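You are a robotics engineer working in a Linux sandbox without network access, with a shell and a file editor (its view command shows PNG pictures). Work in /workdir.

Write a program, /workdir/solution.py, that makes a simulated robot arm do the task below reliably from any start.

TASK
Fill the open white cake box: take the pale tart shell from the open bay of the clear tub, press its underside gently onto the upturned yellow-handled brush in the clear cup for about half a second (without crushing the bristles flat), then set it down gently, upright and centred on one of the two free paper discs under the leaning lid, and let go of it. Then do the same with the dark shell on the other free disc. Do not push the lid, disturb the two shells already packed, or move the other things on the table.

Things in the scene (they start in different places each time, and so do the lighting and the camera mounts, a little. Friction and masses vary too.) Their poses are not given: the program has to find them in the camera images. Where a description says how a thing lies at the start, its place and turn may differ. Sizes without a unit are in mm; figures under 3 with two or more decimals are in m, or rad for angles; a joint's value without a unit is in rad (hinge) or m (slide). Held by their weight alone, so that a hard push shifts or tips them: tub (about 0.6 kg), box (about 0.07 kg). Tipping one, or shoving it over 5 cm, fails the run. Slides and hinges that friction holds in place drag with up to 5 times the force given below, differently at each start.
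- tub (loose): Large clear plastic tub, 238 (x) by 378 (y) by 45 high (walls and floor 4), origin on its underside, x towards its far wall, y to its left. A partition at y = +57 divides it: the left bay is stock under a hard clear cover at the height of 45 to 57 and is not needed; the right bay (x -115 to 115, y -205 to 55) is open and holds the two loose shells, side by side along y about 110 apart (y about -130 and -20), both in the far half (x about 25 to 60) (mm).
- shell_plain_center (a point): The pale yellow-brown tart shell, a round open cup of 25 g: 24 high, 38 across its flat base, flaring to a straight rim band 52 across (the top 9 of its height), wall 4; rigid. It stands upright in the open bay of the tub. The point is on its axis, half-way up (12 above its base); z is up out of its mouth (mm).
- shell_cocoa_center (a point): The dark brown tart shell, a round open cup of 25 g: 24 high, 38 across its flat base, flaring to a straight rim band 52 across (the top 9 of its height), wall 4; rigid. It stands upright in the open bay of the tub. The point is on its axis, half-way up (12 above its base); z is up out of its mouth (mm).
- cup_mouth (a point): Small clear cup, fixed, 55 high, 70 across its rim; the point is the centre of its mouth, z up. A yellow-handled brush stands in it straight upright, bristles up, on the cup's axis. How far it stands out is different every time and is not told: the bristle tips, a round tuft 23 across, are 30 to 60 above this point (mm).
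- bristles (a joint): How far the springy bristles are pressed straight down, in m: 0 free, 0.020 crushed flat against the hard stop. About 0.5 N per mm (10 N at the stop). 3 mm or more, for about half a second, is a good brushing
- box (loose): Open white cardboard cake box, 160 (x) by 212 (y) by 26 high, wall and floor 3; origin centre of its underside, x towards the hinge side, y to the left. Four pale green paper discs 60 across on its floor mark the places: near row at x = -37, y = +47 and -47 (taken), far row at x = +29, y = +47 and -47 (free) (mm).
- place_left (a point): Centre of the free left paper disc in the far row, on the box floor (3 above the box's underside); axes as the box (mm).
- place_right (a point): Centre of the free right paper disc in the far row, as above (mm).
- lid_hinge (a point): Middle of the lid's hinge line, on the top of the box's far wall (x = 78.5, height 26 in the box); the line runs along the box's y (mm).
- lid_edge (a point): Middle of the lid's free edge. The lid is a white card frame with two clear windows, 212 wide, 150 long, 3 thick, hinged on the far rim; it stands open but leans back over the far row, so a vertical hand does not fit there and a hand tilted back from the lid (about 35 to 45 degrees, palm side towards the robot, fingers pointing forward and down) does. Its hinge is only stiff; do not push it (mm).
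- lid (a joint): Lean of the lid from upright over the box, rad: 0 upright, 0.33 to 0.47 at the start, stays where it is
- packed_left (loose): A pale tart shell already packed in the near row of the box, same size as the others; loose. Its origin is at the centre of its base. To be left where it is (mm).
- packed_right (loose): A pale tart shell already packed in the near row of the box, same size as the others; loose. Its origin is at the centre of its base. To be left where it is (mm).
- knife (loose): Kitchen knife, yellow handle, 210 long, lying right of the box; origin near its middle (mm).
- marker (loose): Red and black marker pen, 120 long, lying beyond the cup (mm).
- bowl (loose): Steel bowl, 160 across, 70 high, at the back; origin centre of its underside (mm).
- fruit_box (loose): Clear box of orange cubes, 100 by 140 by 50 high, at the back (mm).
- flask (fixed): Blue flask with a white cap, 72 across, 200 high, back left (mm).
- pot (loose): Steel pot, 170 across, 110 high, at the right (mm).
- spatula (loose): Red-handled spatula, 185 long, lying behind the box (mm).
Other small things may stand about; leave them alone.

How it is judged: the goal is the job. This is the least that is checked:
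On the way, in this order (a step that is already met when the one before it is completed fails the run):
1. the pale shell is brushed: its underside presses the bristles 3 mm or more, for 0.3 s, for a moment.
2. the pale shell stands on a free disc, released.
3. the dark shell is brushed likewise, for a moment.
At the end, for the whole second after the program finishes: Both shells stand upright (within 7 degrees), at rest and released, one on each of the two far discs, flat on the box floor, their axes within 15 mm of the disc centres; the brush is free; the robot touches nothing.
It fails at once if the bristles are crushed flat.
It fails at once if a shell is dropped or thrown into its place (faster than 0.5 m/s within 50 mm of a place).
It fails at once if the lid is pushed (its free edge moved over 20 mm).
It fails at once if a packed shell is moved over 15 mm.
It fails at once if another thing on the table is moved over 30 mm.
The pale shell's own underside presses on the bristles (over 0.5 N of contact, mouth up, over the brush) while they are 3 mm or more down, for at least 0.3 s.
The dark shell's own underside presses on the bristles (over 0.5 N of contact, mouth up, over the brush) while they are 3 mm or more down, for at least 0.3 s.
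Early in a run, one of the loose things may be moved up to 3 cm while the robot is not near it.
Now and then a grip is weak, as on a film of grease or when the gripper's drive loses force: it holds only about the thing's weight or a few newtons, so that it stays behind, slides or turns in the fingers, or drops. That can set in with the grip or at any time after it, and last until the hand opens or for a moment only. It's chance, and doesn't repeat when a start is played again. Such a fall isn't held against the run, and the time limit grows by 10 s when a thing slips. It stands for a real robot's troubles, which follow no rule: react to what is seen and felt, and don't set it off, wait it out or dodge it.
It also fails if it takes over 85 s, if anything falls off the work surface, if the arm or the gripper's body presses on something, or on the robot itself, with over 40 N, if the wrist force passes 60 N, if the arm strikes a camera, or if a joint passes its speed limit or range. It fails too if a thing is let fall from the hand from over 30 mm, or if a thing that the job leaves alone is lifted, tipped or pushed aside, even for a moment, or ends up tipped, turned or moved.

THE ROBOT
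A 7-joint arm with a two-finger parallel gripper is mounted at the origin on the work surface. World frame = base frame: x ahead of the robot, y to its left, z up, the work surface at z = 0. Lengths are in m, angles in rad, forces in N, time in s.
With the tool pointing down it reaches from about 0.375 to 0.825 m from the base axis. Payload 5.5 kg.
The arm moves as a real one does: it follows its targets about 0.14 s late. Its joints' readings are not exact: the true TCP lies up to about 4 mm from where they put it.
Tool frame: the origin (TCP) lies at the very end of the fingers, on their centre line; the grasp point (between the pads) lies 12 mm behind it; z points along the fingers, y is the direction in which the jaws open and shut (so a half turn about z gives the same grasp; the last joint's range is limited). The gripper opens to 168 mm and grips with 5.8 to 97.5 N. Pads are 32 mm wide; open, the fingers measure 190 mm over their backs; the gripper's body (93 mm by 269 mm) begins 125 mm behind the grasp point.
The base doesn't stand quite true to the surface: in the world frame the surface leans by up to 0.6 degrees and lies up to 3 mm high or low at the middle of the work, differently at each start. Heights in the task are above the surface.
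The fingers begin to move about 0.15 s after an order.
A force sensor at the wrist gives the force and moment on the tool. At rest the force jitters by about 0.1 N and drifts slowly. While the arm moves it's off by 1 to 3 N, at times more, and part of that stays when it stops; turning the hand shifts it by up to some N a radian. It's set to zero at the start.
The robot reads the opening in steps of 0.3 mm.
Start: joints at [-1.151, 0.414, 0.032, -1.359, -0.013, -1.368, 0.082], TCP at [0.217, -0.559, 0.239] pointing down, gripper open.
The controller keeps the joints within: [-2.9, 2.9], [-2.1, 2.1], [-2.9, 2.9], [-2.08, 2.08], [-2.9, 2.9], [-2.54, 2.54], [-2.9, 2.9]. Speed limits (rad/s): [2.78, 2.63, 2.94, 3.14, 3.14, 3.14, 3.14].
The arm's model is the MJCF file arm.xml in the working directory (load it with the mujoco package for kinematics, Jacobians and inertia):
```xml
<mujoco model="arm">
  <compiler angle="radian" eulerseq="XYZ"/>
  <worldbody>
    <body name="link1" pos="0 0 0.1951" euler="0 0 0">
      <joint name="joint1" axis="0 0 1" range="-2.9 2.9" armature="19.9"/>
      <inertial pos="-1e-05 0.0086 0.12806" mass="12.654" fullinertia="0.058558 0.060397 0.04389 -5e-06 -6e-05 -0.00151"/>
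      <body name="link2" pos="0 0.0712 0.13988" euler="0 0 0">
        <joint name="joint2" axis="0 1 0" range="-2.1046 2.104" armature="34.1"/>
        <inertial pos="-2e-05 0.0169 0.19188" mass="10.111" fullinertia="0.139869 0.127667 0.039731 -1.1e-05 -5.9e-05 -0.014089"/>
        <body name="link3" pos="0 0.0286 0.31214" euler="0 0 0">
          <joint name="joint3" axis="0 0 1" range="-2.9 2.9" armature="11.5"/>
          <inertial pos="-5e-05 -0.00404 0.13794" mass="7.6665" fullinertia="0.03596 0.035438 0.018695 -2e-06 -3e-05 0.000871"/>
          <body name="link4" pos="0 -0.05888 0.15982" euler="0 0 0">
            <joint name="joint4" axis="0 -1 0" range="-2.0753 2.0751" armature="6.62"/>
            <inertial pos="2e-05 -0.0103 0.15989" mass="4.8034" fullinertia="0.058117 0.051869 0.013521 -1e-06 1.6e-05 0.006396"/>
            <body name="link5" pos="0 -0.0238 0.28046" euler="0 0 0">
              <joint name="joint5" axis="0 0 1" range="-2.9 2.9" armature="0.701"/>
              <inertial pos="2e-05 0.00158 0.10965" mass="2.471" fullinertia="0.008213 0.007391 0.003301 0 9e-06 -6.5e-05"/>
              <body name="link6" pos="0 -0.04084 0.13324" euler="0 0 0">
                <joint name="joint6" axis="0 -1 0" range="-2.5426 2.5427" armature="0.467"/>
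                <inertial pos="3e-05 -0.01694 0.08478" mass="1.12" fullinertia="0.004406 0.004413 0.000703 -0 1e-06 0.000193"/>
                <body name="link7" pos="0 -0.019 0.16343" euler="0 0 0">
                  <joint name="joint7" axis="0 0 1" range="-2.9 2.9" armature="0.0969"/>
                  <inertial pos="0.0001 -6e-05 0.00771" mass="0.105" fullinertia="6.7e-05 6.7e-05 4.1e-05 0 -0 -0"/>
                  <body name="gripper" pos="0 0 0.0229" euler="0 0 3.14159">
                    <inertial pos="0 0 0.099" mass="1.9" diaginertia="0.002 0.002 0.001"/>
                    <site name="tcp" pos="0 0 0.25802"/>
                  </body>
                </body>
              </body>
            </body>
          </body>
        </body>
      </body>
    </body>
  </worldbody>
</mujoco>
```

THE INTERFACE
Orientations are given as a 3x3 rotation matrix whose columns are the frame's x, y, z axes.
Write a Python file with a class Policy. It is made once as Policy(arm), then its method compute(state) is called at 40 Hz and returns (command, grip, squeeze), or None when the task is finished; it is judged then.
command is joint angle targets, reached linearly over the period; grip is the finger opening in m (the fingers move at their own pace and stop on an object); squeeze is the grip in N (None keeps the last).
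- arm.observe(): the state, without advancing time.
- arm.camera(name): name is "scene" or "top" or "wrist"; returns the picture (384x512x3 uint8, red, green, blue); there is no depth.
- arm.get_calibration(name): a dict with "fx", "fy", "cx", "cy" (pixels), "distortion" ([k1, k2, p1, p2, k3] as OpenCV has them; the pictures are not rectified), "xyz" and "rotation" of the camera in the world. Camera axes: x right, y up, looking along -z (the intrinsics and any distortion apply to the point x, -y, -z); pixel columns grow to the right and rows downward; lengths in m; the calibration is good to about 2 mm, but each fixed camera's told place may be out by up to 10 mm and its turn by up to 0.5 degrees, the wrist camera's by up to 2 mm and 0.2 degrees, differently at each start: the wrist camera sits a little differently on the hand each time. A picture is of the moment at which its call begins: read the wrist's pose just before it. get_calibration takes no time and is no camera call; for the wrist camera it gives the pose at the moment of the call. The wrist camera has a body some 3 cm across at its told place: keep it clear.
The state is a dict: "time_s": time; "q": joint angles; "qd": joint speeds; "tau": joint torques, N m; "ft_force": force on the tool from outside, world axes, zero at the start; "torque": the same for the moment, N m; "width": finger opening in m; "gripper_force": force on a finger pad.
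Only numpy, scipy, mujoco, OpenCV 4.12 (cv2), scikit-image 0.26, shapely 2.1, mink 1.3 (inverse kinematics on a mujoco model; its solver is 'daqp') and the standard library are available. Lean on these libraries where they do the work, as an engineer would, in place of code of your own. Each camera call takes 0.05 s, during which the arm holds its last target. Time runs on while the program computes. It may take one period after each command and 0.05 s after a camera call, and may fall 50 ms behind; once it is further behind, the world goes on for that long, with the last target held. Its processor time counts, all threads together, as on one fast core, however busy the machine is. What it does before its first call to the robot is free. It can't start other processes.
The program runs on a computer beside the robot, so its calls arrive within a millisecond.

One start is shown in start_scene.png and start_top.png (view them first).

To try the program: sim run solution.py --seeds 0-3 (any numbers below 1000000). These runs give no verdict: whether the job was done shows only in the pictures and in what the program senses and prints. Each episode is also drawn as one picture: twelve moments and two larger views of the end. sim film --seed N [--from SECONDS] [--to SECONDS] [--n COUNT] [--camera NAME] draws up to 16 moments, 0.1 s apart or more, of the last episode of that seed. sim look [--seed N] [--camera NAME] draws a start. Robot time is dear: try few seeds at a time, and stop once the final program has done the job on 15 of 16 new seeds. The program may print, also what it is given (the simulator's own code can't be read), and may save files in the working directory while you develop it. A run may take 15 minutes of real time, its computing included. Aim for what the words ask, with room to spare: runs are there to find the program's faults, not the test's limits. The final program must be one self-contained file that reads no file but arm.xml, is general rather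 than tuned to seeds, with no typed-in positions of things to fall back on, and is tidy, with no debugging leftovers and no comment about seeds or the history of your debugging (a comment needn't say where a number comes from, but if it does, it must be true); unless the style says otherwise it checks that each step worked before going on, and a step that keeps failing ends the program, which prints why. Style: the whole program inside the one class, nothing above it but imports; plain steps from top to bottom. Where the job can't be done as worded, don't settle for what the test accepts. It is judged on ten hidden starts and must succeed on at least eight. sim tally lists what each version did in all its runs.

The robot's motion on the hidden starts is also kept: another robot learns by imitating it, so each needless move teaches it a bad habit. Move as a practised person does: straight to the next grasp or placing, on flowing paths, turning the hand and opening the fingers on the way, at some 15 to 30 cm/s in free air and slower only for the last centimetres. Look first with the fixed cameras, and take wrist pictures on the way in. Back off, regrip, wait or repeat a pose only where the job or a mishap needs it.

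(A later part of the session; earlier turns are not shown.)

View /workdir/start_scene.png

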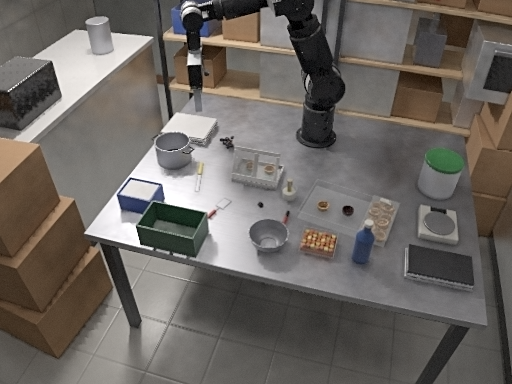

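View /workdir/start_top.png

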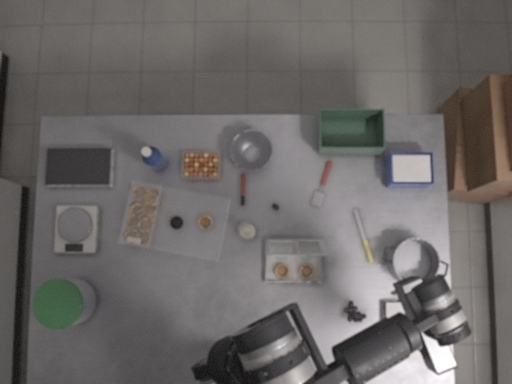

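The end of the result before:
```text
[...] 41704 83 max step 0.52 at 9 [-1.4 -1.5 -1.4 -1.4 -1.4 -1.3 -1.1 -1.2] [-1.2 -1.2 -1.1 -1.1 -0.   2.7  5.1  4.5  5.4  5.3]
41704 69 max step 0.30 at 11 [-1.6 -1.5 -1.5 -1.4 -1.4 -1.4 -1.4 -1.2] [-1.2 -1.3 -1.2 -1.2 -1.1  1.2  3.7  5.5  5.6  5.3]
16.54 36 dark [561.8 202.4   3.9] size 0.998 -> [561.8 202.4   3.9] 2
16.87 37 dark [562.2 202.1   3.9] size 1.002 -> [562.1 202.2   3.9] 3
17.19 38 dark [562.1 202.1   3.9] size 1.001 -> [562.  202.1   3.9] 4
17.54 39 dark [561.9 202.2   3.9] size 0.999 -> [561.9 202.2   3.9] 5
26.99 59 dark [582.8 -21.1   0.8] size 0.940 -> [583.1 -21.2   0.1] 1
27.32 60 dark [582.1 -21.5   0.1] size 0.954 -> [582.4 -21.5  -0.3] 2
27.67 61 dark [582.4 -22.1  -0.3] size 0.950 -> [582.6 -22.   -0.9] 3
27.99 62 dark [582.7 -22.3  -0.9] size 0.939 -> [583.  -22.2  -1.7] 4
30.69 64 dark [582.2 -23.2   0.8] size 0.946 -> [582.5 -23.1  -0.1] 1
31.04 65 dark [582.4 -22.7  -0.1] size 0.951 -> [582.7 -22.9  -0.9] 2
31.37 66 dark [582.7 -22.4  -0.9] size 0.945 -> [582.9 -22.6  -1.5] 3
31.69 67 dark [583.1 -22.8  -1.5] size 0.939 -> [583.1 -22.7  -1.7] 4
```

```bash
cd /workdir && cat -n solution.py | sed -n 1,400p
```

```bash
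cd /workdir && cat -n solution.py | sed -n 400,800p; cat dev.py drop.py
```

```bash
cd /workdir && cat mock.py rep.py; sim tally; ls d | tail -30
```

```text
     1	import itertools
     2	from collections import deque
     3	
     4	import cv2
     5	import mink
     6	import mujoco
     7	import numpy as np
     8	from skimage.feature import peak_local_max
     9	
    10	
    11	class Policy:
    12	    """Brushes the pale and then the dark tart shell and sets them in the cake box.
    13	
    14	    A hand pose is (x, y, z, heading, tilt, swivel): the place of the base of the shell
    15	    that the hand holds or is about to hold, the direction in which the fingers point,
    16	    their lean from the vertical, and how far the elbow is swung out to the left.
    17	    A shell is picked up with the tilt at which it goes under the lid, so it stays
    18	    upright all the way. The steps are generators that yield one command per period.
    19	    """
    20	
    21	    class Stop(Exception):
    22	        """The job cannot go on."""
    23	
    24	    class Mishap(Exception):
    25	        """The shell has to be taken again."""
    26	
    27	    # Motion
    28	    PERIOD = 0.025
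    29	    BLEND = 0.35                    # time over which one stroke flows into the next
    30	    FAST, NEAR, SLOW, PRESS, TOUCH = 0.26, 0.16, 0.06, 0.02, 0.005
    31	    JOINT_SPEED = 1.05              # mean over a stroke, rad/s
    32	    HOVER = 0.10                    # height at which the way in to a shell or a disc begins
    33	
    34	    # Arm. The box is so near the base that the elbow's range limits the hand's tilt.
    35	    SHOULDER = np.array([0.0, 0.0, 0.335])
    36	    WRIST_TO_TCP = 0.444
    37	    SWIVEL = 0.9
    38	    FOLD = 2.055
    39	    TILTS = np.radians(np.arange(20, 29))
    40	
    41	    # Grip
    42	    BAND = 0.0195                               # middle of the rim band above the shell's base
    43	    ON_PAD = np.array([0.005, 0.0, -0.0055])    # where that lies in the tool frame
    44	    OPEN = 0.067
    45	    FIRM, LIGHT = 14.0, 6.0
    46	
    47	    # Round things as the camera sees them: radius, height of the outline above the base,
    48	    # colour mixes that mark the outline, the slope of view beyond which the near side
    49	    # hides the outline, and the share of the range to which its size tells the range.
    50	    ROUND = {
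    51	        "pale": (0.0255, 0.022, [(1.0, 0.0, -1.0)], 0.3, 0.006),
    52	        "dark": (0.0254, 0.022, [(1.0, -0.73, -0.32), (1.0, -1.0, -0.7)], 0.3, 0.012),
    53	        "box": (0.0298, 0.0, [(-1.0, 0.7, 0.3)], 9.0, 0.015),
    54	        "brush": (0.0115, 0.0, [(0.5, 0.5, -1.0)], 0.12, 0.018),
    55	    }
    56	    LEFT, RIGHT = 0.047, -0.047     # the free discs; the place of the "box" is midway between them
    57	    CELL = 0.002                    # plan view of the work surface in front of the robot
    58	    PLAN = np.stack(np.meshgrid(np.arange(0.2, 0.9, CELL), np.arange(-0.6, 0.65, CELL), indexing="ij"), -1)
    59	
    60	    def __init__(self, arm):
    61	        self.arm = arm
    62	        cv2.setNumThreads(1)
    63	        self.model = mujoco.MjModel.from_xml_path("arm.xml")
    64	        self.model.jnt_range[:] *= 0.985
    65	        self.model.jnt_range[3] = -self.FOLD, self.FOLD
    66	        self.data = mujoco.MjData(self.model)
    67	        self.config = mink.Configuration(self.model)
    68	        self.tool_task = mink.FrameTask("tcp", "site", position_cost=1.0, orientation_cost=0.1, lm_damping=10.0)
    69	        self.elbow_task = mink.FrameTask("link4", "body", position_cost=0.02, orientation_cost=0.0)
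    70	        self.limits = [mink.ConfigurationLimit(self.model)]
    71	        self.hand_points = self.hand_outline()
    72	        self.where, self.views, self.height = {}, {}, {}
    73	        self.free_discs, self.touched, self.tub_floor = [self.LEFT, self.RIGHT], set(), None
    74	        self.grip, self.squeeze, self.held = self.OPEN, self.FIRM, None
    75	        self.forces = deque(maxlen=3)
    76	        self.steps = self.job()
    77	
    78	    def compute(self, state):
    79	        self.state = state
    80	        self.forces.append(state["ft_force"][2])
    81	        try:
    82	            return next(self.steps, None)
    83	        except self.Stop as reason:
    84	            print(f"Stopped at {state['time_s']:.1f} s: {reason}.")
    85	            return None
    86	
    87	    # ------------------------------------------------------------------ the job
    88	
    89	    def job(self):
    90	        self.survey()
    91	        self.start_motion()
    92	        yield from self.move(self.past_the_brush(), self.FAST, ["box", "brush", "pale", "dark"])
    93	        yield from self.pack("pale", self.RIGHT)
    94	        yield from self.pack("dark", self.LEFT)
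    95	        yield from self.settle()
    96	        print(f"Both shells brushed and packed in {self.state['time_s']:.1f} s.")
    97	
    98	    def pack(self, shell, side):
    99	        brushed = False
   100	        for _ in range(4):
   101	            try:
   102	                yield from self.pick(shell, self.tilt_for(side))
   103	                if not brushed:
   104	                    yield from self.brush()
   105	                    brushed = True
   106	                yield from self.place(shell, side)
   107	                return
   108	            except self.Mishap as what:
   109	                print(f"At {self.state['time_s']:.1f} s the {shell} shell {what}.")
   110	                yield from self.recover(shell)
   111	        raise self.Stop(f"the {shell} shell could not be packed in four tries")
   112	
   113	    def pick(self, shell, tilt):
   114	        planned = self.where[shell]
   115	        heading = self.heading_for(planned, tilt, shell)
   116	
   117	        def grasp():
   118	            nonlocal heading, planned
   119	            if np.linalg.norm(self.where[shell] - planned) > 0.012:
   120	                planned = self.where[shell]
   121	                heading = self.heading_for(planned, tilt, shell)
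   122	            return np.array([*self.where[shell], heading, tilt, self.SWIVEL])
   123	
   124	        self.views[shell] = []
   125	        others = ["dark"] if self.tub_floor is None else []
   126	        yield from self.travel(lambda: self.backed_off(grasp(), self.HOVER), ["box", "brush", shell, *others])
   127	        yield from self.make_sure_of(shell)
   128	        if self.clearance([grasp(), self.backed_off(grasp(), 0.03)], self.obstacles(shell)) < 0.001:
   129	            raise self.Stop(f"there is no room for the fingers beside the {shell} shell")
   130	        yield from self.move(lambda: self.backed_off(grasp(), 0.028), self.NEAR, [shell])
   131	        yield from self.move(grasp, self.SLOW, [shell])
   132	        yield from self.settle()
   133	
   134	        self.grip, self.squeeze = 0.0, self.FIRM
   135	        yield self.command()
   136	        if self.tub_floor is None:
   137	            self.tub_floor = self.where[shell][2]
   138	            self.expect("dark", self.where["dark"][:2], self.tub_floor, 0.0006)
   139	        if len(self.free_discs) == 2:
   140	            self.follow_box()
   141	        yield from self.wait_for_fingers()
   142	        if abs(self.state["width"] - 0.051) > 0.004:
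   143	            raise self.Mishap(f"was not gripped by its rim (opening {self.state['width'] * 1000:.0f} mm)")
   144	        self.held, self.picked_at = shell, self.goal.copy()
   145	        self.hold_views, self.hold_misses, self.in_hand = [], 0, np.zeros(3)
   146	        self.look([])
   147	        yield from self.move(self.goal + [0, 0, 0.02, 0, 0, 0], self.NEAR)
   148	        yield from self.move(self.backed_off(self.picked_at, 0.065), self.NEAR)
   149	
   150	    def brush(self):
   151	        tilt = self.goal[4]
   152	        heading = self.heading_for(self.where["brush"], tilt, "brush")
   153	
   154	        def over(gap):
   155	            return self.carrying(self.where["brush"] + [0, 0, gap], heading, tilt)
   156	
   157	        if not self.views["brush"]:
   158	            yield from self.travel(lambda: self.backed_off(over(0.0), 0.14), ["brush"])
   159	            yield from self.make_sure_of("brush")
   160	        yield from self.travel(lambda: over(0.035), ["brush"])
   161	        self.check_hold()
   162	        gap = 0.003 if "brush" in self.touched else 0.006
   163	        yield from self.move(over(gap + 0.003), self.NEAR / 2)
   164	        yield from self.move(over(gap), self.PRESS)
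   165	        free = self.force()
   166	        yield from self.move(over(-0.013), self.PRESS, until=lambda: self.force() - free > 2.1)
   167	        yield from self.wait(0.27)
   168	        push = self.force() - free
   169	        self.note("push", (push, 1e3 * self.measured_pose()[2], 1e3 * self.where["brush"][2]))
   170	        tips = self.measured_pose()[2] + self.in_hand[2] + push / 500
   171	        yield from self.move(over(0.03), self.NEAR * 0.75)
   172	        if push < 1.9 or abs(tips - self.where["brush"][2]) > 0.014:
   173	            raise self.Mishap(f"did not press the bristles properly ({push:.1f} N)")
   174	        self.felt("brush", tips)
   175	
   176	    def place(self, shell, side):
   177	        tilt = self.goal[4]
   178	
   179	        def spot():
   180	            return self.carrying(self.disc(side), self.box_heading, tilt)
   181	
   182	        yield from self.travel(lambda: self.backed_off(spot(), self.HOVER), ["box"])
   183	        yield from self.make_sure_of("box")
   184	        self.check_hold()
   185	        yield from self.set_down(spot, 0.002 if "box" in self.touched else 0.004, ["box"])
   186	        floor = self.goal[2] + self.in_hand[2]
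   187	        self.note("floor", (1e3 * floor, 1e3 * self.where["box"][2]))
   188	        if abs(self.in_hand[2]) < 0.004:
   189	            self.felt("box", floor)
   190	
   191	        self.expect(shell, self.disc(side)[:2], self.where["box"][2], 0.001)
   192	        yield from self.let_go([shell])
   193	        yield from self.make_sure_of(shell)
   194	        error = self.where[shell] - self.disc(side)
   195	        self.note("placed", error * 1e3)
   196	        if np.linalg.norm(error[:2]) > 0.009:
   197	            raise self.Mishap("does not stand upright and centred on its disc")
   198	        self.free_discs.remove(side)
   199	
   200	    def set_down(self, spot, gap, watch=()):
   201	        """Lowers the shell until it is felt to land. The light grip lets it yield as it does."""
   202	        yield from self.move(lambda: self.backed_off(spot(), 0.028), self.NEAR, watch)
   203	        down = spot()
   204	        yield from self.move(down + [0, 0, gap + 0.002, 0, 0, 0], self.SLOW)
   205	        self.squeeze = self.LIGHT
   206	        yield from self.move(down + [0, 0, gap, 0, 0, 0], self.TOUCH * 2)
   207	        free = self.force()
   208	        landed = yield from self.move(down - [0, 0, 0.02, 0, 0, 0], self.TOUCH, until=lambda: self.forces[-1] - free > 2.0)
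   209	        if not landed:
   210	            raise self.Stop("no floor was felt under the shell")
   211	        self.stand_at(np.array([*down[:2], self.measured_pose()[2] + 0.0003, *down[3:]]))
   212	
   213	    def let_go(self, watch=()):
   214	        self.grip, self.held = self.OPEN, None
   215	        yield from self.wait_for_fingers()
   216	        down = self.goal.copy()
   217	        yield from self.move(self.backed_off(down, 0.028), self.SLOW * 1.5)
   218	        yield from self.move(self.backed_off(down, self.HOVER), self.NEAR, watch)
   219	
   220	    def recover(self, shell):
   221	        """Gets the hand empty and clear, and finds the shell."""
   222	        self.brake()
   223	        if self.held and self.state["width"] > 0.046:
   224	            try:
   225	                yield from self.put_back()
   226	            except self.Mishap:
   227	                self.brake()
   228	        below = self.measured_pose()
   229	        self.grip, self.held = self.OPEN, None
   230	        yield from self.wait_for_fingers()
   231	        yield from self.move(self.backed_off(self.goal, max(self.HOVER - self.goal[2], 0.03)), self.NEAR)
   232	        for swing in (None, 0.0, -0.4, 0.4):
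   233	            if swing is not None:
   234	                bearing = np.arctan2(below[1], below[0]) + swing
   235	                vantage = np.array([*self.rotation(bearing) @ (0.42, 0), 0.24, bearing + 0.3, 0.1, self.SWIVEL])
   236	                yield from self.travel(lambda: vantage, [])
   237	            yield from self.settle()
   238	            yield from self.wait(0.3)
   239	            if self.search(shell, below):
   240	                return
   241	        raise self.Stop(f"the {shell} shell is nowhere to be seen standing upright")
   242	
   243	    def put_back(self):
   244	        """Sets a shell that has shifted in the fingers down where it was taken from."""
   245	        yield from self.travel(lambda: self.backed_off(self.picked_at, self.HOVER), [])
   246	        yield from self.set_down(lambda: self.picked_at, 0.008)
   247	        yield from self.let_go()
   248	
   249	    # ------------------------------------------------------------------ checks
   250	
   251	    def force(self):
   252	        return np.mean(self.forces)
   253	
   254	    def felt(self, name, height):
   255	        """A height found by touch outweighs the camera's."""
   256	        self.touched.add(name)
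   257	        self.height[name] = height, 0.0005
   258	        self.triangulate(name)
   259	
   260	    def wait_for_fingers(self):
   261	        end = self.clock + 1.2
   262	        while self.clock < end:
   263	            last = self.state["width"]
   264	            yield self.command()
   265	            width = self.state["width"]
   266	            if self.grip > 0 and width > self.grip - 0.005:
   267	                return
   268	            if self.grip == 0 and self.state["gripper_force"] > 0.7 * self.FIRM and abs(width - last) < 0.0004:
   269	                return
   270	
   271	    def make_sure_of(self, name):
   272	        """Stops to look only if the pictures taken on the way did not show the thing."""
   273	        if not self.views[name]:
   274	            yield from self.settle()
   275	            for _ in range(3):
   276	                self.look([name])
   277	                yield self.command()
   278	                if self.views[name]:
   279	                    return
   280	            if name in ("pale", "dark"):
   281	                raise self.Mishap("is not seen where it should be")
   282	            raise self.Stop(f"the wrist camera does not see the {name}")
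   283	
   284	    def watch_hold(self, shot):
   285	        """Measures where the held shell sits in the fingers."""
   286	        pose, eye = self.measured_pose(), shot[0]["xyz"] - [0, 0, self.ROUND[self.held][1]]
   287	        found = self.find_round(shot, self.held, pose[:3], 0.012)
   288	        self.hold_misses = 0 if found else self.hold_misses + 1
   289	        self.note("held", None)
   290	        if found:
   291	            view = eye + (found[0] - eye) / found[1] - pose[:3]
   292	            self.hold_views.append(np.array([*view[:2] @ self.rotation(pose[3]), view[2]]))
   293	            self.note("held", self.hold_views[-1] * 1e3)
   294	            latest = np.array(self.hold_views[-2:])
   295	            if np.ptp(latest, axis=0).max() < 0.003 and np.abs(latest - self.in_hand).max(1).min() > 0.003:
   296	                del self.hold_views[:-2]        # two views agree that it has moved
   297	            self.in_hand = np.median(self.hold_views, 0)
   298	
   299	    def check_hold(self):
   300	        if (self.hold_views and self.hold_misses > 2) or np.abs(self.in_hand).max() > 0.009:
   301	            raise self.Mishap("has shifted in the fingers")
   302	
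   303	    # ------------------------------------------------------------------ poses and planning
   304	
   305	    @staticmethod
   306	    def rotation(angle):
   307	        return np.array([[np.cos(angle), -np.sin(angle)], [np.sin(angle), np.cos(angle)]])
   308	
   309	    def disc(self, side):
   310	        return self.where["box"] + [*self.rotation(self.box_heading) @ (0, side), 0]
   311	
   312	    def tool(self, pose):
   313	        """TCP and tool axes of a hand pose."""
   314	        (cos_h, cos_t), (sin_h, sin_t) = np.cos(pose[3:5]), np.sin(pose[3:5])
   315	        axes = np.array([[cos_t * cos_h, sin_h, sin_t * cos_h],
   316	                         [cos_t * sin_h, -cos_h, sin_t * sin_h],
   317	                         [sin_t, 0.0, -cos_t]])
   318	        return pose[:3] + [0, 0, self.BAND] - axes @ self.ON_PAD, axes
   319	
   320	    def arm_frame(self, tcp, axes):
   321	        """The line from shoulder to wrist, and the directions up from it and to its left."""
   322	        line = tcp - self.WRIST_TO_TCP * axes[:, 2] - self.SHOULDER
   323	        left = np.array([-line[1], line[0], 0.0]) / np.hypot(*line[:2])
   324	        return line, np.cross(line, left) / np.linalg.norm(line), left
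   325	
   326	    def measured_tool(self):
   327	        self.data.qpos[:] = self.state["q"]
   328	        mujoco.mj_kinematics(self.model, self.data)
   329	        return self.data.site_xpos[0].copy(), self.data.site_xmat[0].reshape(3, 3).copy()
   330	
   331	    def measured_pose(self):
   332	        tcp, axes = self.measured_tool()
   333	        _, up, left = self.arm_frame(tcp, axes)
   334	        elbow = self.data.body("link4").xpos - self.SHOULDER
   335	        return np.array([*(tcp + axes @ self.ON_PAD - [0, 0, self.BAND]), np.arctan2(axes[0, 1], -axes[1, 1]),
   336	                         np.arcsin(axes[2, 0]), np.arctan2(elbow @ left, elbow @ up)])
   337	
   338	    def joints(self, pose, guess, rounds=3):
   339	        tcp, axes = self.tool(pose)
   340	        line, up, left = self.arm_frame(tcp, axes)
   341	        elbow = self.SHOULDER + 0.55 * line + 0.35 * (np.cos(pose[5]) * up + np.sin(pose[5]) * left)
   342	        self.tool_task.set_target(mink.SE3.from_rotation_and_translation(mink.SO3.from_matrix(axes), tcp))
   343	        self.elbow_task.set_target(mink.SE3.from_translation(elbow))
   344	        self.config.update(guess)
   345	        for _ in range(rounds):
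   346	            step = mink.solve_ik(self.config, [self.tool_task, self.elbow_task], 1.0, "daqp",
   347	                                 damping=1e-4, limits=self.limits)
   348	            self.config.integrate_inplace(step * min(1.0, 0.4 / (np.abs(step).max() + 1e-9)), 1.0)
   349	        return self.config.q
   350	
   351	    def carrying(self, point, heading, tilt):
   352	        """The hand pose that brings the base of the held shell to a point."""
   353	        offset = [*self.rotation(heading) @ self.in_hand[:2], self.in_hand[2]]
   354	        return np.array([*(point - offset), heading, tilt, self.SWIVEL])
   355	
   356	    @staticmethod
   357	    def backed_off(pose, rise):
   358	        """A pose on the way in: steep at first, then along the fingers and so along the lid."""
   359	        back = max(0.25 * rise, rise * np.tan(pose[4]) - 0.007)
   360	        return pose + [-back * np.cos(pose[3]), -back * np.sin(pose[3]), rise, 0, 0, 0]
   361	
   362	    def tilt_for(self, side):
   363	        """The largest tilt with which the arm reaches a disc square to the lid."""
   364	        q, best = np.array([0.0, 1.0, -1.2, -1.9, 1.5, -1.0, -1.8]), self.TILTS[0]
   365	        for tilt in self.TILTS:
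   366	            q = self.joints(np.array([*self.disc(side), self.box_heading, tilt, self.SWIVEL]), q, 20 if tilt == self.TILTS[0] else 3)
   367	            if q[3] < 0.012 - self.FOLD:
   368	                break
   369	            best = tilt
   370	        return best
   371	
   372	    def reach_margin(self, pose):
   373	        """How far the wrist is inside the zone in which the arm moves freely."""
   374	        line = self.arm_frame(*self.tool(pose))[0]
   375	        return min(np.linalg.norm(line) - 0.34, 0.8 - np.linalg.norm(line), np.hypot(*line[:2]) - 0.25)
   376	
   377	    def heading_for(self, point, tilt, target):
   378	        """The heading that leaves the hand room at a point, with the least turning."""
   379	        obstacles = self.obstacles(target)
   380	        ends = (self.goal[3] if self.held else self.box_heading), self.box_heading
   381	
   382	        def cost(heading):
   383	            pose = np.array([*point, heading, tilt, self.SWIVEL])
   384	            poses = [pose, self.backed_off(pose, 0.03), self.backed_off(pose, self.HOVER)]
   385	            room = self.clearance(poses, obstacles)
   386	            reach = min(self.reach_margin(p) for p in poses[::2])
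   387	            return (300 * max(0.0, 0.016 - room) + 3000 * max(0.0, 0.005 - room) + 200 * max(0.0, 0.035 - reach)
   388	                    + 0.3 * sum((heading - end) ** 2 for end in ends))
   389	
   390	        return min(np.arctan2(point[1], point[0]) + np.radians(np.arange(0, 91, 5)), key=cost)
   391	
   392	    def past_the_brush(self):
   393	        """The point on the way to the tub, above the lid, from which the wrist camera sees the brush."""
   394	        shell, tilt = self.where["pale"], self.tilt_for(self.RIGHT)
   395	        first = np.array([*shell, self.heading_for(shell, tilt, "pale"), tilt, self.SWIVEL])
   396	        brush = self.where["brush"]
   397	        start, end, bearing = (np.arctan2(point[1], point[0]) for point in (self.goal, first, brush))
   398	        via = self.goal + np.clip((bearing - 0.1 - start) / (end - start), 0.3, 0.85) * (first - self.goal)
   399	        radius = min(max(np.hypot(*via[:2]), 0.43), np.hypot(*brush[:2]) - 0.03)
   400	        via[:3] = *self.rotation(bearing - 0.1) @ (radius, 0), 0.205
```

```text
   400	        via[:3] = *self.rotation(bearing - 0.1) @ (radius, 0), 0.205
   401	        via[4:] = 0.08, self.SWIVEL
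   402	        return via
   403	
   404	    def hand_outline(self):
   405	        """Points on the open fingers, the gripper's body and the boss under it (tool frame)."""
   406	        fingers = [(x, side * (self.OPEN / 2 + y), -z) for side in (-1, 1) for x in (-0.016, 0.016)
   407	                   for z in np.r_[0:0.06:0.01, 0.06:0.14:0.02] for y in (0.0, 0.011 if z < 0.045 else 0.02)]
   408	        body = itertools.product((-0.029, 0.029), np.linspace(-0.135, 0.135, 10), (-0.14, -0.2, -0.255))
   409	        boss = itertools.product((-0.064,), (-0.015, 0.015), (-0.137, -0.165))
   410	        return np.array([*fingers, *body, *boss])
   411	
   412	    def obstacles(self, skip=None):
   413	        """Blocks (centres, axes, half sizes) that the hand keeps clear of."""
   414	        blocks = []
   415	
   416	        def add(origin, heading, centre, half, lean=0.0):
   417	            turn, tip = np.eye(3), np.eye(3)
   418	            turn[:2, :2] = self.rotation(heading)
   419	            tip[::2, ::2] = self.rotation(lean)
   420	            blocks.append(([*origin[:2], 0.0] + turn @ centre, turn @ tip, half))
   421	
   422	        def add_round(origin, radius, height):
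   423	            for heading in (0.0, np.pi / 2):
   424	                add(origin, heading, (0, 0, 0), (radius, 0.55 * radius, height))
   425	
   426	        tub, box = (self.tub, self.tub_heading), (self.where["box"], self.box_heading)
   427	        add(*tub, (0, -0.207, 0), (0.119, 0.002, 0.045))
   428	        add(*tub, (0, 0.112, 0), (0.119, 0.057, 0.057))
   429	        for side in (-1, 1):
   430	            add(*tub, (side * 0.117, -0.02, 0), (0.002, 0.189, 0.045))
   431	            add(*box, (side * 0.0785 - 0.029, 0, 0), (0.002, 0.106, 0.026))
   432	            add(*box, (-0.029, side * 0.1045, 0), (0.08, 0.002, 0.026))
   433	            add(*box, (-0.066, side * 0.047, 0), (0.024, 0.024, 0.027))
   434	        for lean in (0.33, 0.47):
   435	            add(*box, (0.0495 - 0.075 * np.sin(lean), 0, 0.026 + 0.075 * np.cos(lean)), (0.002, 0.106, 0.075), lean)
   436	        for shell in {"pale", "dark"} - {skip, self.held}:
   437	            add_round(self.where[shell], 0.026, 0.028)
   438	        if skip != "brush":
   439	            add_round(self.where["brush"], 0.035, 0.055)
   440	            add(self.where["brush"], 0, (0, 0, 0), (0.012, 0.012, self.where["brush"][2] if self.views["brush"] else 0.115))
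   441	        for flask in self.flasks:
   442	            add(flask, 0, (0, 0, 0), (0.04, 0.04, 0.2))
   443	        return [np.array(column) for column in zip(*blocks)]
   444	
   445	    def clearance(self, poses, obstacles):
   446	        """Least distance from the hand, and the shell in it, to the obstacles."""
   447	        centres, axes, halves = obstacles
   448	        points = []
   449	        for pose in poses:
   450	            tcp, tool_axes = self.tool(pose)
   451	            points.append(tcp + self.hand_points @ tool_axes.T)
   452	            if self.held:
   453	                points.append(pose[:3] + [(0.026, 0, 0), (-0.026, 0, 0), (0, 0.026, 0), (0, -0.026, 0), (0, 0, 0)])
   454	        points = np.vstack(points)
   455	        points = points[points[:, 2] < 0.24].T
   456	        if not points.size:
   457	            return 0.04
   458	        beyond = np.abs(axes.transpose(0, 2, 1) @ (points - centres[..., None])) - halves[..., None]
   459	        return (np.sqrt((np.maximum(beyond, 0) ** 2).sum(1)) + np.minimum(beyond.max(1), 0)).min()
   460	
   461	    # ------------------------------------------------------------------ motion
   462	
   463	    def start_motion(self):
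   464	        self.state = self.arm.observe()
   465	        self.q, self.last_time = self.state["q"].copy(), self.state["time_s"]
   466	        self.clock = self.last_look = 0.0
   467	        self.stand_at(self.measured_pose())
   468	
   469	    def stand_at(self, pose):
   470	        self.goal, self.origin, self.strokes = pose, pose, []
   471	
   472	    def add_stroke(self, goal, span):
   473	        while self.strokes and sum(self.strokes[0][:2]) + self.BLEND < self.clock:
   474	            self.origin = self.origin + self.strokes.pop(0)[2]
   475	        self.strokes.append((self.clock, span, goal - self.goal))
   476	        self.goal = goal
   477	
   478	    def brake(self):
   479	        """Cuts the strokes short, so that the hand eases to a stop on its path."""
   480	        for index, (start, span, step) in enumerate(self.strokes):
   481	            done = np.clip(self.clock - start, 1e-3, span)
   482	            self.strokes[index] = start, done, step * done / span
   483	        self.goal = self.planned(self.clock + 2 * self.BLEND)
   484	
   485	    def planned(self, time):
   486	        """The pose at a time: the sum of all strokes, each eased in and out."""
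   487	        def ramp(elapsed):
   488	            u = max(elapsed / self.BLEND, 0.0)
   489	            return self.BLEND * (u - 0.5 if u > 1 else u ** 3 - u ** 4 / 2)
   490	
   491	        return self.origin + sum(step * (ramp(time - start) - ramp(time - start - span)) / span
   492	                                 for start, span, step in self.strokes)
   493	
   494	    def command(self, lead=0.0):
   495	        if self.held and self.state["width"] < 0.046:
   496	            raise self.Mishap("has slipped out of the fingers")
   497	        if np.linalg.norm(self.state["ft_force"]) > 35:
   498	            raise self.Stop("the hand has run into something")
   499	        now = self.arm.observe()["time_s"] + self.PERIOD
   500	        self.clock += np.clip(now - self.last_time, self.PERIOD, 3 * self.PERIOD)
   501	        self.last_time = now
   502	        step = self.joints(self.planned(self.clock + lead), self.q) - self.q
   503	        self.q = self.q + step * min(1.0, 0.09 / (np.abs(step).max() + 1e-9))
   504	        return self.q, self.grip, self.squeeze
   505	
   506	    def move(self, target, speed, watch=(), until=None):
   507	        """One stroke, which the next flows out of. Returns whether `until` ended it.
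   508	
   509	        If the target is a function, it is followed as pictures of the watched things come in.
   510	        """
   511	        aim = target if callable(target) else lambda: target
   512	        goal = aim()
   513	        span = max(np.linalg.norm((goal - self.goal)[:3]) / speed, 0.05)
   514	        if speed == self.FAST:
   515	            first = self.joints(self.goal, self.q, 6)
   516	            turns = [*self.joints(goal, first, 12) - first, goal[3] - self.goal[3]]
   517	            span = max(span, np.abs(turns).max() / self.JOINT_SPEED)
   518	        end = self.clock + span
   519	        self.add_stroke(goal, span)
   520	        while self.clock < end - self.PERIOD / 2:
   521	            if watch and self.clock - self.last_look > 0.3 and (self.held or self.in_sight(watch)):
   522	                yield self.command(lead=self.PERIOD)        # runs ahead, as the picture holds the target
   523	                self.look(watch)
   524	                self.add_stroke(aim(), max(end - self.clock, 0.15))
   525	            yield self.command()
   526	            if until and until():
   527	                self.stand_at(self.planned(self.clock))
   528	                return True
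   529	        return False
   530	
   531	    def travel(self, aim, watch):
   532	        """Goes through free air by the shortest route that is clear and within reach."""
   533	        start, end = self.goal, aim()
   534	        obstacles = self.obstacles()
   535	        need = min(0.018, self.clearance([start, end], obstacles) - 0.006)
   536	        least_reach = min(0.0, self.reach_margin(start), self.reach_margin(end)) - 0.015
   537	        best_room, best = -np.inf, []
   538	        for route in self.routes(start, end):
   539	            path = [pose for a, b in zip([start, *route], [*route, end])
   540	                    for pose in np.linspace(a, b, int(np.linalg.norm((b - a)[:3]) / 0.025) + 2)[1:]]
   541	            out_of_reach = max(0.0, least_reach - min(map(self.reach_margin, path[::2])))
   542	            room = min(self.clearance(path, obstacles), need) - 0.4 * out_of_reach
   543	            if room > best_room:
   544	                best_room, best = room, route
   545	            if room >= need:
   546	                break
   547	        self.note("travel", (best, need * 1e3, best_room * 1e3))
   548	        for via in best:
   549	            yield from self.move(via, self.FAST, watch)
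   550	        yield from self.move(aim, self.FAST, watch)
   551	
   552	    def routes(self, start, end):
   553	        """Lists of points on the way, shortest first: direct, arched, sideways past the lid, over everything."""
   554	        middle = (start + end) / 2
   555	        outward = middle[:2] / np.linalg.norm(middle[:2])
   556	        routes = [[middle + [*outward * out, rise, 0, 0, 0]] for out in (0.0, 0.04) for rise in (0.0, 0.035, 0.07) if out or rise]
   557	        for near, far in ((start, end), (end, start)):
   558	            side = self.rotation(near[3])[:, 1]
   559	            if np.linalg.norm(near[:2] - self.where["box"][:2]) < 0.15:
   560	                offset = side @ (far - near)[:2]
   561	                routes += [[self.backed_off(near, rise) + [*side * np.sign(offset) * slide, 0, turn, 0, 0]]
   562	                           for slide in {min(abs(offset), most) for most in (0.08, 0.16, 0.24)}
   563	                           for rise in (0.015, 0.05, 0.09)
   564	                           for turn in ((far - near)[3] * slide / (np.linalg.norm((far - near)[:2]) + 0.05), 3 * rise)]
   565	        routes += [[self.backed_off(pose, height - pose[2]) for pose in (start, end) if pose[2] < height - 0.01]
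   566	                   for height in (0.15, 0.2)]
   567	        routes.sort(key=lambda route: np.linalg.norm(np.diff([start, *route, end], axis=0)[:, :3], axis=1).sum())
   568	        return [[], *routes]
   569	
   570	    def wait(self, seconds):
   571	        end = self.clock + seconds
   572	        while self.clock < end:
   573	            yield self.command()
   574	
   575	    def settle(self):
   576	        ends = [start + span + self.BLEND for start, span, _ in self.strokes]
   577	        yield from self.wait(max(ends, default=0.0) - self.clock)
   578	
   579	    # ------------------------------------------------------------------ pictures
   580	
   581	    @staticmethod
   582	    def project(camera, points):
   583	        local = (points - camera["xyz"]) @ camera["rotation"]
   584	        depth = np.maximum(-local[..., 2], 1e-3)
   585	        x, y = local[..., 0] / depth, -local[..., 1] / depth
   586	        k1, k2, p1, p2, k3 = camera["distortion"]
   587	        r2 = np.minimum(x * x + y * y, 2.0)
   588	        gain = 1 + r2 * (k1 + r2 * (k2 + r2 * k3))
   589	        u = x * gain + 2 * p1 * x * y + p2 * (r2 + 2 * x * x)
   590	        v = y * gain + 2 * p2 * x * y + p1 * (r2 + 2 * y * y)
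   591	        return np.stack([camera["cx"] + camera["fx"] * u, camera["cy"] + camera["fy"] * v], -1).astype(np.float32)
   592	
   593	    @staticmethod
   594	    def balanced(colours, most):
   595	        """Colours scaled so that `most`, which is mainly the steel table, is grey."""
   596	        return colours / np.median((most / most[..., 1:2]).reshape(-1, 3), 0)
   597	
   598	    def shot(self, name):
   599	        """Calibration, picture and the mask of usable pixels."""
   600	        camera = self.arm.get_calibration(name)
   601	        picture = self.arm.camera(name).astype(np.float32) + 8
   602	        return camera, self.balanced(picture, picture[:240:6, ::6]), np.ones(picture.shape[:2], np.uint8)
   603	
   604	    def wrist_shot(self):
   605	        """A wrist picture with the gripper masked out."""
   606	        self.state = self.arm.observe()
   607	        tcp, axes = self.measured_tool()
   608	        camera, _, usable = shot = self.shot("wrist")
   609	        half = self.state["width"] / 2
   610	        for part in (((-0.017, 0.017), (half, half + 0.014), (0.001, -0.05)),
   611	                     ((-0.017, 0.017), (half + 0.002, half + 0.021), (-0.045, -0.137)),
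   612	                     ((-0.027, 0.027), (half + 0.005, 0.135), (-0.137, -0.152))):
   613	            for side in (-1, 1):
   614	                self.mask_out(shot, tcp + np.array(list(itertools.product(*part))) * [1, side, 1] @ axes.T)
   615	        usable[int(self.project(camera, tcp + axes @ (0.028, 0, -0.152))[1]):] = 0
   616	        return shot
   617	
   618	    def mask_out(self, shot, points):
   619	        cv2.fillConvexPoly(shot[2], cv2.convexHull(self.project(shot[0], points).round().astype(np.int32)), 0)
   620	
   621	    def mask_shell(self, shot, base):
   622	        self.mask_out(shot, base + [(*self.rotation(k * np.pi / 6) @ (0.031, 0), 0.02) for k in range(12)])
   623	
   624	    def sample(self, shot, places, height):
   625	        """Colours at places (x, y) of a level plane, and which of them are in view."""
   626	        camera, picture, usable = shot
   627	        pixels = self.project(camera, np.concatenate([places, np.full(places.shape[:-1] + (1,), height)], -1))
   628	        return (cv2.remap(picture, pixels, None, cv2.INTER_LINEAR, borderMode=cv2.BORDER_REPLICATE),
   629	                cv2.remap(usable, pixels, None, cv2.INTER_NEAREST))
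   630	
   631	    @staticmethod
   632	    def likeness(name, colours):
   633	        """How much each colour is that of a thing, whatever the brightness of the light."""
   634	        red, green, blue = np.log(colours).transpose(2, 0, 1)
   635	        if name == "pale":
   636	            warm, ruddy = red - blue, red - green
   637	            return np.clip(warm - 2 * np.maximum(0, ruddy - 0.62 * warm) - 3 * np.maximum(0, 0.2 * warm - ruddy), 0, 0.5)
   638	        if name == "dark":
   639	            return 0.3 * (2 * red - 2 * green - blue)
   640	        if name == "brush":
   641	            cream = np.minimum(green - blue, 0.44 - (green - blue))
   642	            return np.clip(cream - 2 * np.maximum(0, np.abs(red - green) - 0.1), 0, 0.2)
   643	        return np.clip(green - red, 0, 0.15)
   644	
   645	    # ------------------------------------------------------------------ fixed cameras
   646	
   647	    def blur(self, image, size):
   648	        return cv2.GaussianBlur(image, (0, 0), size / self.CELL)
   649	
   650	    def shell_blobs(self, shell, colours):
   651	        alike = self.likeness(shell, self.blur(colours, 0.003))
   652	        return self.blur(alike, 0.014) - self.blur(alike, 0.03)
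   653	
   654	    def plan_view(self, shot):
   655	        colours = self.sample(shot, self.PLAN, 0.02)[0]
   656	        return self.balanced(colours, colours[::4, ::4])
   657	
   658	    def within(self, origin, heading, centre, half):
   659	        return np.all(np.abs((self.PLAN - origin[:2]) @ self.rotation(heading) - centre) < half, -1)
   660	
   661	    def best(self, score):
   662	        return self.PLAN[np.unravel_index(score.argmax(), score.shape)], score.max()
   663	
   664	    def expect(self, name, place, height, doubt):
   665	        self.where[name], self.views[name], self.height[name] = np.array([*place, height]), [], (height, doubt)
   666	
   667	    def survey(self):
   668	        """Finds everything roughly."""
   669	        top, scene = self.shot("top"), self.shot("scene")
   670	        colours = self.first_plan = self.plan_view(top)
   671	        self.find_tub(colours)
   672	        in_tub = self.within(self.tub, self.tub_heading, (0, -0.02), (0.13, 0.2))
   673	        in_bay = self.within(self.tub, self.tub_heading, (0, -0.08), (0.11, 0.115))
   674	        blobs = {shell: self.shell_blobs(shell, colours) for shell in ("pale", "dark")}
   675	        for shell in blobs:
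   676	            place, score = self.best(blobs[shell] * in_bay)
   677	            if score < 0.04:
   678	                raise self.Stop(f"the top camera does not show the {shell} shell")
   679	            self.expect(shell, place, 0.004, 0.005)
   680	        self.find_box(top, colours, blobs["pale"] * ~in_tub)
   681	        in_box = self.within(self.where["box"], self.box_heading, (-0.029, 0), (0.1, 0.125))
   682	        self.find_brush(top, scene, colours, ~(in_tub | in_box))
   683	        self.surveyed = {"tub": self.tub, **{name: place[:2] for name, place in self.where.items()}}
   684	
   685	        # The blue flask is the one tall thing near the tub.
   686	        near_tub = np.linalg.norm(self.PLAN - self.tub, axis=-1) < 0.5
   687	        place, score = self.best(self.blur(np.log(colours[..., 2] / colours[..., 0]), 0.02) * near_tub)
   688	        self.flasks = [place + 0.03 * (top[0]["xyz"][:2] - place)] if score > 0.08 else []
   689	
   690	    def find_tub(self, colours):
   691	        """By the oblong of stock in its left bay."""
   692	        stock = np.clip((self.likeness("pale", self.blur(colours, 0.003)[::2, ::2]) - 0.03) / 0.12, 0, 1)
   693	        grid = np.mgrid[-34:35, -34:35].transpose(1, 2, 0) * 2 * self.CELL
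   694	
   695	        def fit(heading):
   696	            local = np.abs(grid @ self.rotation(heading))
   697	            inner, outer = (np.clip((half - local) / 0.004 + 0.5, 0, 1).prod(-1) for half in ((0.105, 0.048), (0.12, 0.063)))
   698	            score = cv2.filter2D(stock, -1, inner / inner.sum() - 0.5 * (outer - inner) / (outer - inner).sum())
   699	            return score.max(), heading, self.PLAN[::2, ::2][score > score.max() - 0.02].mean(0)
   700	
   701	        rough = max(map(fit, np.radians(np.arange(-48, 49, 8))), key=lambda result: result[0])[1]
   702	        score, self.tub_heading, middle = max(map(fit, rough + np.radians(np.arange(-4, 5))), key=lambda result: result[0])
   703	        if score < 0.4:
   704	            raise self.Stop("the top camera does not show the tub")
   705	        self.tub = middle - self.rotation(self.tub_heading) @ (0, 0.113)
   706	
   707	    def find_box(self, top, colours, blobs):
   708	        """By the two packed shells with green discs beyond them."""
   709	        paper = self.blur(self.likeness("box", colours), 0.012)
   710	        fits = [(0.0, None)]
   711	        for left, right in itertools.permutations(peak_local_max(blobs, min_distance=12, num_peaks=12), 2):
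   712	            across = (left - right) * self.CELL
   713	            if across[1] > 0 and abs(np.linalg.norm(across) - 0.094) < 0.012:
   714	                beyond = (self.rotation(-np.pi / 2) @ (left - right) * 0.64).astype(int)
   715	                score = min(blobs[tuple(cell)] + 2 * paper[tuple(np.clip(cell + beyond, 0, np.array(paper.shape) - 1))]
   716	                            for cell in (left, right))
   717	                fits.append((score, [self.PLAN[tuple(left)], self.PLAN[tuple(right)]]))
   718	        score, packed = max(fits, key=lambda fit: fit[0])
   719	        self.packed = self.packed_shells(top, packed) if score > 0.06 else None
   720	        if self.packed is None:
   721	            raise self.Stop("the top camera does not show the box")
   722	        self.box_heading = self.heading_of(*self.packed)
   723	        self.expect("box", self.packed.mean(0) + self.rotation(self.box_heading) @ (0.066, 0), 0.003, 0.004)
   724	
   725	    @staticmethod
   726	    def heading_of(left, right):
   727	        return np.arctan2(right[0] - left[0], left[1] - right[1])
   728	
   729	    def packed_shells(self, top, rough):
   730	        """The centres of the two packed shells in a top picture, looked for near `rough`."""
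   731	        grid = np.mgrid[-30:31, -30:31].transpose(1, 2, 0) * self.CELL
   732	        centres = []
   733	        for near in rough:
   734	            blobs = self.shell_blobs("pale", self.sample(top, near + grid, 0.02)[0]) * (np.linalg.norm(grid, axis=-1) < 0.047)
   735	            if blobs.max() < 0.04:
   736	                return None
   737	            centres.append(near + np.average(grid.reshape(-1, 2), 0, np.maximum(blobs - 0.6 * blobs.max(), 0).ravel()))
   738	        return np.array(centres) if abs(np.linalg.norm(centres[0] - centres[1]) - 0.094) < 0.012 else None
   739	
   740	    def follow_box(self):
   741	        """Checks from above whether the box has been moved since it was last seen."""
   742	        packed = self.packed_shells(self.shot("top"), self.packed)
   743	        self.note("box", None if packed is None else (packed - self.packed).ravel() * 1e3)
   744	        if packed is not None and np.linalg.norm(packed - self.packed, axis=1).max() > 0.004:
   745	            self.packed, self.box_heading = packed, self.heading_of(*packed)
   746	            bias = self.where["brush"][:2] - self.surveyed["brush"]
   747	            place = packed.mean(0) + self.rotation(self.box_heading) @ (0.066, 0) + bias
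   748	            self.expect("box", place, self.where["box"][2], 0.003)
   749	
   750	    def find_brush(self, top, scene, colours, allowed):
   751	        """A faintly yellow spot in both cameras, with no strong colour close by."""
   752	        yellow = []
   753	        for shot in (top, scene):
   754	            red, green, blue = np.log(self.sample(shot, self.PLAN, 0.06)[0]).transpose(2, 0, 1)
   755	            tint = green - blue - np.maximum(0, red - green - 0.03)
   756	            tint = np.maximum(tint - np.median(tint[::4, ::4]), -0.02)
   757	            yellow.append(self.blur(tint, 0.01) - self.blur(tint, 0.025))
   758	        red, green, blue = cv2.split(np.log(colours))
   759	        strong = self.blur(np.maximum(np.maximum(red, green), blue) - np.minimum(np.minimum(red, green), blue), 0.005) > 0.17
   760	        gaudy = cv2.dilate(strong.astype(np.uint8), cv2.getStructuringElement(cv2.MORPH_ELLIPSE, (21, 21))) > 0
   761	        place, score = self.best(np.minimum(*yellow) * (allowed & ~gaudy))
   762	        if score < 0.008:
   763	            raise self.Stop("the fixed cameras do not show the brush")
   764	        self.expect("brush", place, 0.1, 0.015)
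   765	
   766	    # ------------------------------------------------------------------ wrist camera
   767	
   768	    def find_round(self, shot, name, near, reach):
   769	        """Finds a round thing. Returns its centre at the height of `near` and its relative size, or None."""
   770	        radius, rise, mixes, slope, _ = self.ROUND[name]
   771	        height, eye = near[2] + rise, shot[0]["xyz"]
   772	        lean = (near - eye)[:2] / (eye[2] - height)
   773	        cell = radius / 12
   774	        count = int(reach / cell) + 17
   775	        grid = np.mgrid[-count:count + 1, -count:count + 1].transpose(1, 2, 0) * cell
   776	        colours, seen = self.sample(shot, near[:2] + grid, height)
   777	        seen = seen.astype(np.float32)
   778	        alike = self.likeness(name, colours) * seen
   779	
   780	        # Candidates are discs that stand out against the ring around them.
   781	        kernel = grid[count - 17:count + 18, count - 17:count + 18]
   782	        distance = np.linalg.norm(kernel, axis=-1)
   783	        ring = (distance > 1.1 * radius) & (distance < 1.4 * radius) & (kernel @ lean > -slope * distance)
   784	        means, cover = [], 1.0
   785	        for area in (distance < 0.95 * radius, ring):
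   786	            total, share = (cv2.filter2D(image, -1, area / area.sum())[17:-17, 17:-17] for image in (alike, seen))
   787	            means.append(total / (share + 1e-3))
   788	            cover = np.minimum(cover, share)
   789	        contrast, grid = (means[0] - means[1]) * (cover > 0.4), grid[17:-17, 17:-17]
   790	        for _ in range(1 + int(reach / 0.04)):
   791	            if contrast.max() < (0.08 if rise else 0.03):
   792	                break
   793	            peak = grid[np.unravel_index(contrast.argmax(), contrast.shape)]
   794	            for mix in mixes:
   795	                circle = self.fit_circle(shot, name, mix, near[:2] + peak, height)
   796	                if circle:
   797	                    return np.array([*circle[0], near[2]]), circle[1]
   798	            contrast[np.linalg.norm(grid - peak, axis=-1) < radius] = 0
   799	        return None
   800	
import sys,pickle,time,numpy as np,os,importlib
sys.path.insert(0,'/workdir')
import solution
np.set_printoptions(precision=1,suppress=True,linewidth=160)
class Spy:
    def __init__(s,arm,log): s.a=arm;s.log=log
    def observe(s): return s.a.observe()
    def get_calibration(s,n): return s.a.get_calibration(n)
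    def camera(s,n):
        st=s.a.observe();c=s.a.get_calibration(n);im=s.a.camera(n);s.log['pics'].append((n,st,c,im));return im
class Policy(solution.Policy):
    def __init__(s,arm):
        s.log=dict(pics=[],st=[],notes=[],ev=[]);super().__init__(Spy(arm,s.log))
    def note(s,what,v):
        t=s.state['time_s']
        if what=='seen': s.log['notes'].append((t,len(s.log['pics'])-1,v[0],v[1:],s.where[v[0]].copy(),len(s.views[v[0]])))
        else: s.log['ev'].append((t,what,v))
        if what in('push','floor','placed','box'):print('%.1f'%t,what,None if v is None else np.array(v))
    def compute(s,st):
        try: r=super().compute(st)
        except Exception:
            import traceback;traceback.print_exc(file=sys.stdout);r=None
        if r is not None: s.log['st'].append((st,r[0].copy(),r[1],s.planned(s.clock),s.held))
        else:
            k='%05d'%(abs(hash(tuple(s.log['pics'][0][2]['xyz'])))%100000);print('log',k)
            s.log.update(where=s.where,tub=(s.tub,s.tub_heading),bh=s.box_heading)
            pickle.dump(s.log,open('d/log_%s.pkl'%k,'wb'))
        return r
import sys;sys.path.insert(0,'/workdir')
import dev,numpy as np
class Policy(dev.Policy):
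    t0=None;t1=None
    def compute(s,st):
        r=super().compute(st)
        if r is None:return r
        t=st['time_s']
        if s.t0 is None:
            g=np.random.default_rng();s.which=g.choice(['pale','dark']);s.t0=-1;s.dt=g.uniform(0,5.8)
        if s.t1 is None and s.held==s.which:s.t1=t+s.dt
        if s.t1 and s.t1<=t<s.t1+.2 and s.held:
            if t<s.t1+.025:print('DROP',s.which,'%.1f +%.1f'%(t,s.dt),s.measured_pose()[:3]*1e3)
            return r[0],.056,r[2]
        return r
```

```text
from vis import *
import solution,time,sys,io,contextlib
class A:
    def __init__(s,D):s.D=D;s.st=dict(D['st'])
    def get_calibration(s,n):return s.D[n][0]
    def camera(s,n):return s.D[n][1]
    def observe(s):return s.st
class M(solution.Policy):
    tr=None
    def survey(s):
        super().survey();s.tr=[]
        s.where['box'][:2]+=s.db;s.box_heading+=s.dh
    def command(s,lead=0):return super().command()
    def in_sight(s,n):return False
    def look(s,names):
        s.last_look=s.clock
    def make_sure_of(s,n):return iter(())
    def triangulate(s,n):pass
    def follow_box(s):pass
    def note(s,w,v):
        if w=='travel':s.tr.append('%s:%d'%([int(x[2]*1e3) for x in v[0]],v[2]))
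    def pick(s,sh,t):
        s.tl.append(round(np.degrees(t)));s.views['brush']=[1];yield from super().pick(sh,t);s.tl.append(round(np.degrees(s.goal[3])))
for i,D in enumerate(starts()):
  for db,dh in ([((0,0),0)]+([((-.02,.02),-.1)] if np.random.default_rng(i).random()<2 and len(sys.argv)>1 else [])):
    a=A(D);p=M(a);p.db=np.array(db);p.dh=dh;p.tl=[];Q=[];t=0;w=.168;err=[];cl=[];ct=[]
    with contextlib.redirect_stdout(io.StringIO()) as f:
      while True:
        t0=time.process_time();r=p.compute(a.st);ct.append(time.process_time()-t0)
        if r is None:break
        Q.append(r[0]);t+=.025;q=Q[max(0,len(Q)-3)];w+=np.clip(max(r[1],.05)-w,-.005,.005);a.st=dict(a.st,q=q,time_s=t,width=w,gripper_force=14.*(w<.0501))
        p.state=a.st;P=p.measured_pose();F=0
        if p.held and np.linalg.norm((P-np.r_[p.where['brush'],0,0,0])[:2])<.01:F=max(0,500*(.1-P[2]))
        if p.held and np.linalg.norm(P[:2]-p.where['box'][:2])<.06:F=min(10,max(0,5e4*(.003-P[2])))
        a.st['ft_force']=np.array([0,0,F])
        tp,R=p.tool(p.planned(p.clock));x,Rr=fk(r[0]);err.append((np.linalg.norm(tp-x)*1e3,np.degrees(np.arccos(min(1,(np.trace(R.T@Rr)-1)/2))),P[2]))
        if len(Q)%2==0 and w>.04:
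            near=[k for k in('pale','dark','brush') if np.linalg.norm(P[:2]-p.where[k][:2])<.045]
            cl.append((p.clearance([P],p.obstacles(near[0] if near else None)),t))
    Q=np.array(Q);V=np.abs(np.diff(Q,axis=0))/.025;err=np.array(err)
    print(i,'T%.1f'%t,p.tl,'v %.2f j%d t%.1f'%(V.max(),V.max(0).argmax()+1,V.max(1).argmax()*.025),'err %.1fmm %.1fdeg low %.1f'%(*err.max(0)[:2],err[err[:,2]<.03,1].max()),'q4 %.3f q6 %.2f q7 %.2f'%(Q[:,3].min(),Q[:,5].max(),Q[:,6].min()),'clr %.0f@%.1f'%(min(cl)[0]*1e3,min(cl)[1]),'cpu %.2f %.3f'%(ct[0],max(ct[1:])),*p.tr,'' if 'Both' in f.getvalue() else f.getvalue())
    if V.max()>2.2:
        i=V.max(1).argmax();print(Q[i-24:i+24:3])
from vis import *
import sys
L=pickle.load(open('d/log_%s.pkl'%sys.argv[1],'rb'))
np.set_printoptions(precision=1)
for nm in ('pale','dark','brush','box'):
  for t,i,n,f,w,k in L['notes']:
    if n==nm:print('%.2f'%t,i,n,f[0]*1e3,'size %.3f'%f[1],'->',w*1e3,k)
version 1, grab.py: 1 runs, on seeds 0; peak wrist force 0 N, highest fall 0 mm, largest shift of a thing to be left alone 0 mm
version 2, ex1.py: 1 runs, on seeds 0; peak wrist force 2 N, highest fall 0 mm, largest shift of a thing to be left alone 0 mm
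version 3, grab.py: 28 runs, on seeds 0-27; peak wrist force 0 N, highest fall 0 mm, largest shift of a thing to be left alone 0 mm
version 4, ex2.py: 2 runs, on seeds 0-1; peak wrist force 2 N, highest fall 0 mm, largest shift of a thing to be left alone 0 mm
version 5, dev.py: 2 runs, on seeds 0; peak wrist force 33 N, highest fall 0 mm, largest shift of a thing to be left alone 1 mm
version 6, cal.py: 4 runs, on seeds 0-3; peak wrist force 8 N, highest fall 1 mm, largest shift of a thing to be left alone 9 mm
version 7, dev.py: 10 runs, on seeds 4-12; peak wrist force 63 N, highest fall 0 mm, largest shift of a thing to be left alone 2 mm
version 8, drop.py: 8 runs, on seeds 13-20; peak wrist force 10 N, highest fall 105 mm, largest shift of a thing to be left alone 8 mm
The program as it stands hasn't run.
m2.png
start_10300250625648119.pkl
start_1963586055543287809.pkl
start_2408417725208117012.pkl
start_2653737805038784454.pkl
start_2740848161028951697.pkl
start_2853173522603117108.pkl
start_2992281650465582924.pkl
start_3020027622948841704.pkl
start_3046639204490025896.pkl
start_3227545945616235914.pkl
start_3940022143177956464.pkl
start_4765697637183191492.pkl
start_5171665586126611734.pkl
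start_5598296134674369720.pkl
start_5742530122160343657.pkl
start_5879904376100457192.pkl
start_5946929654019219985.pkl
start_6135626497769394505.pkl
start_6653439717825524801.pkl
start_7045814393191930027.pkl
start_7288207252760888011.pkl
start_7876835287830960213.pkl
start_8039045307036580182.pkl
start_8092744132127902019.pkl
start_828166999614079089.pkl
start_8324740081225974340.pkl
start_8430267638248356825.pkl
start_9083003820920680792.pkl
z.png
```

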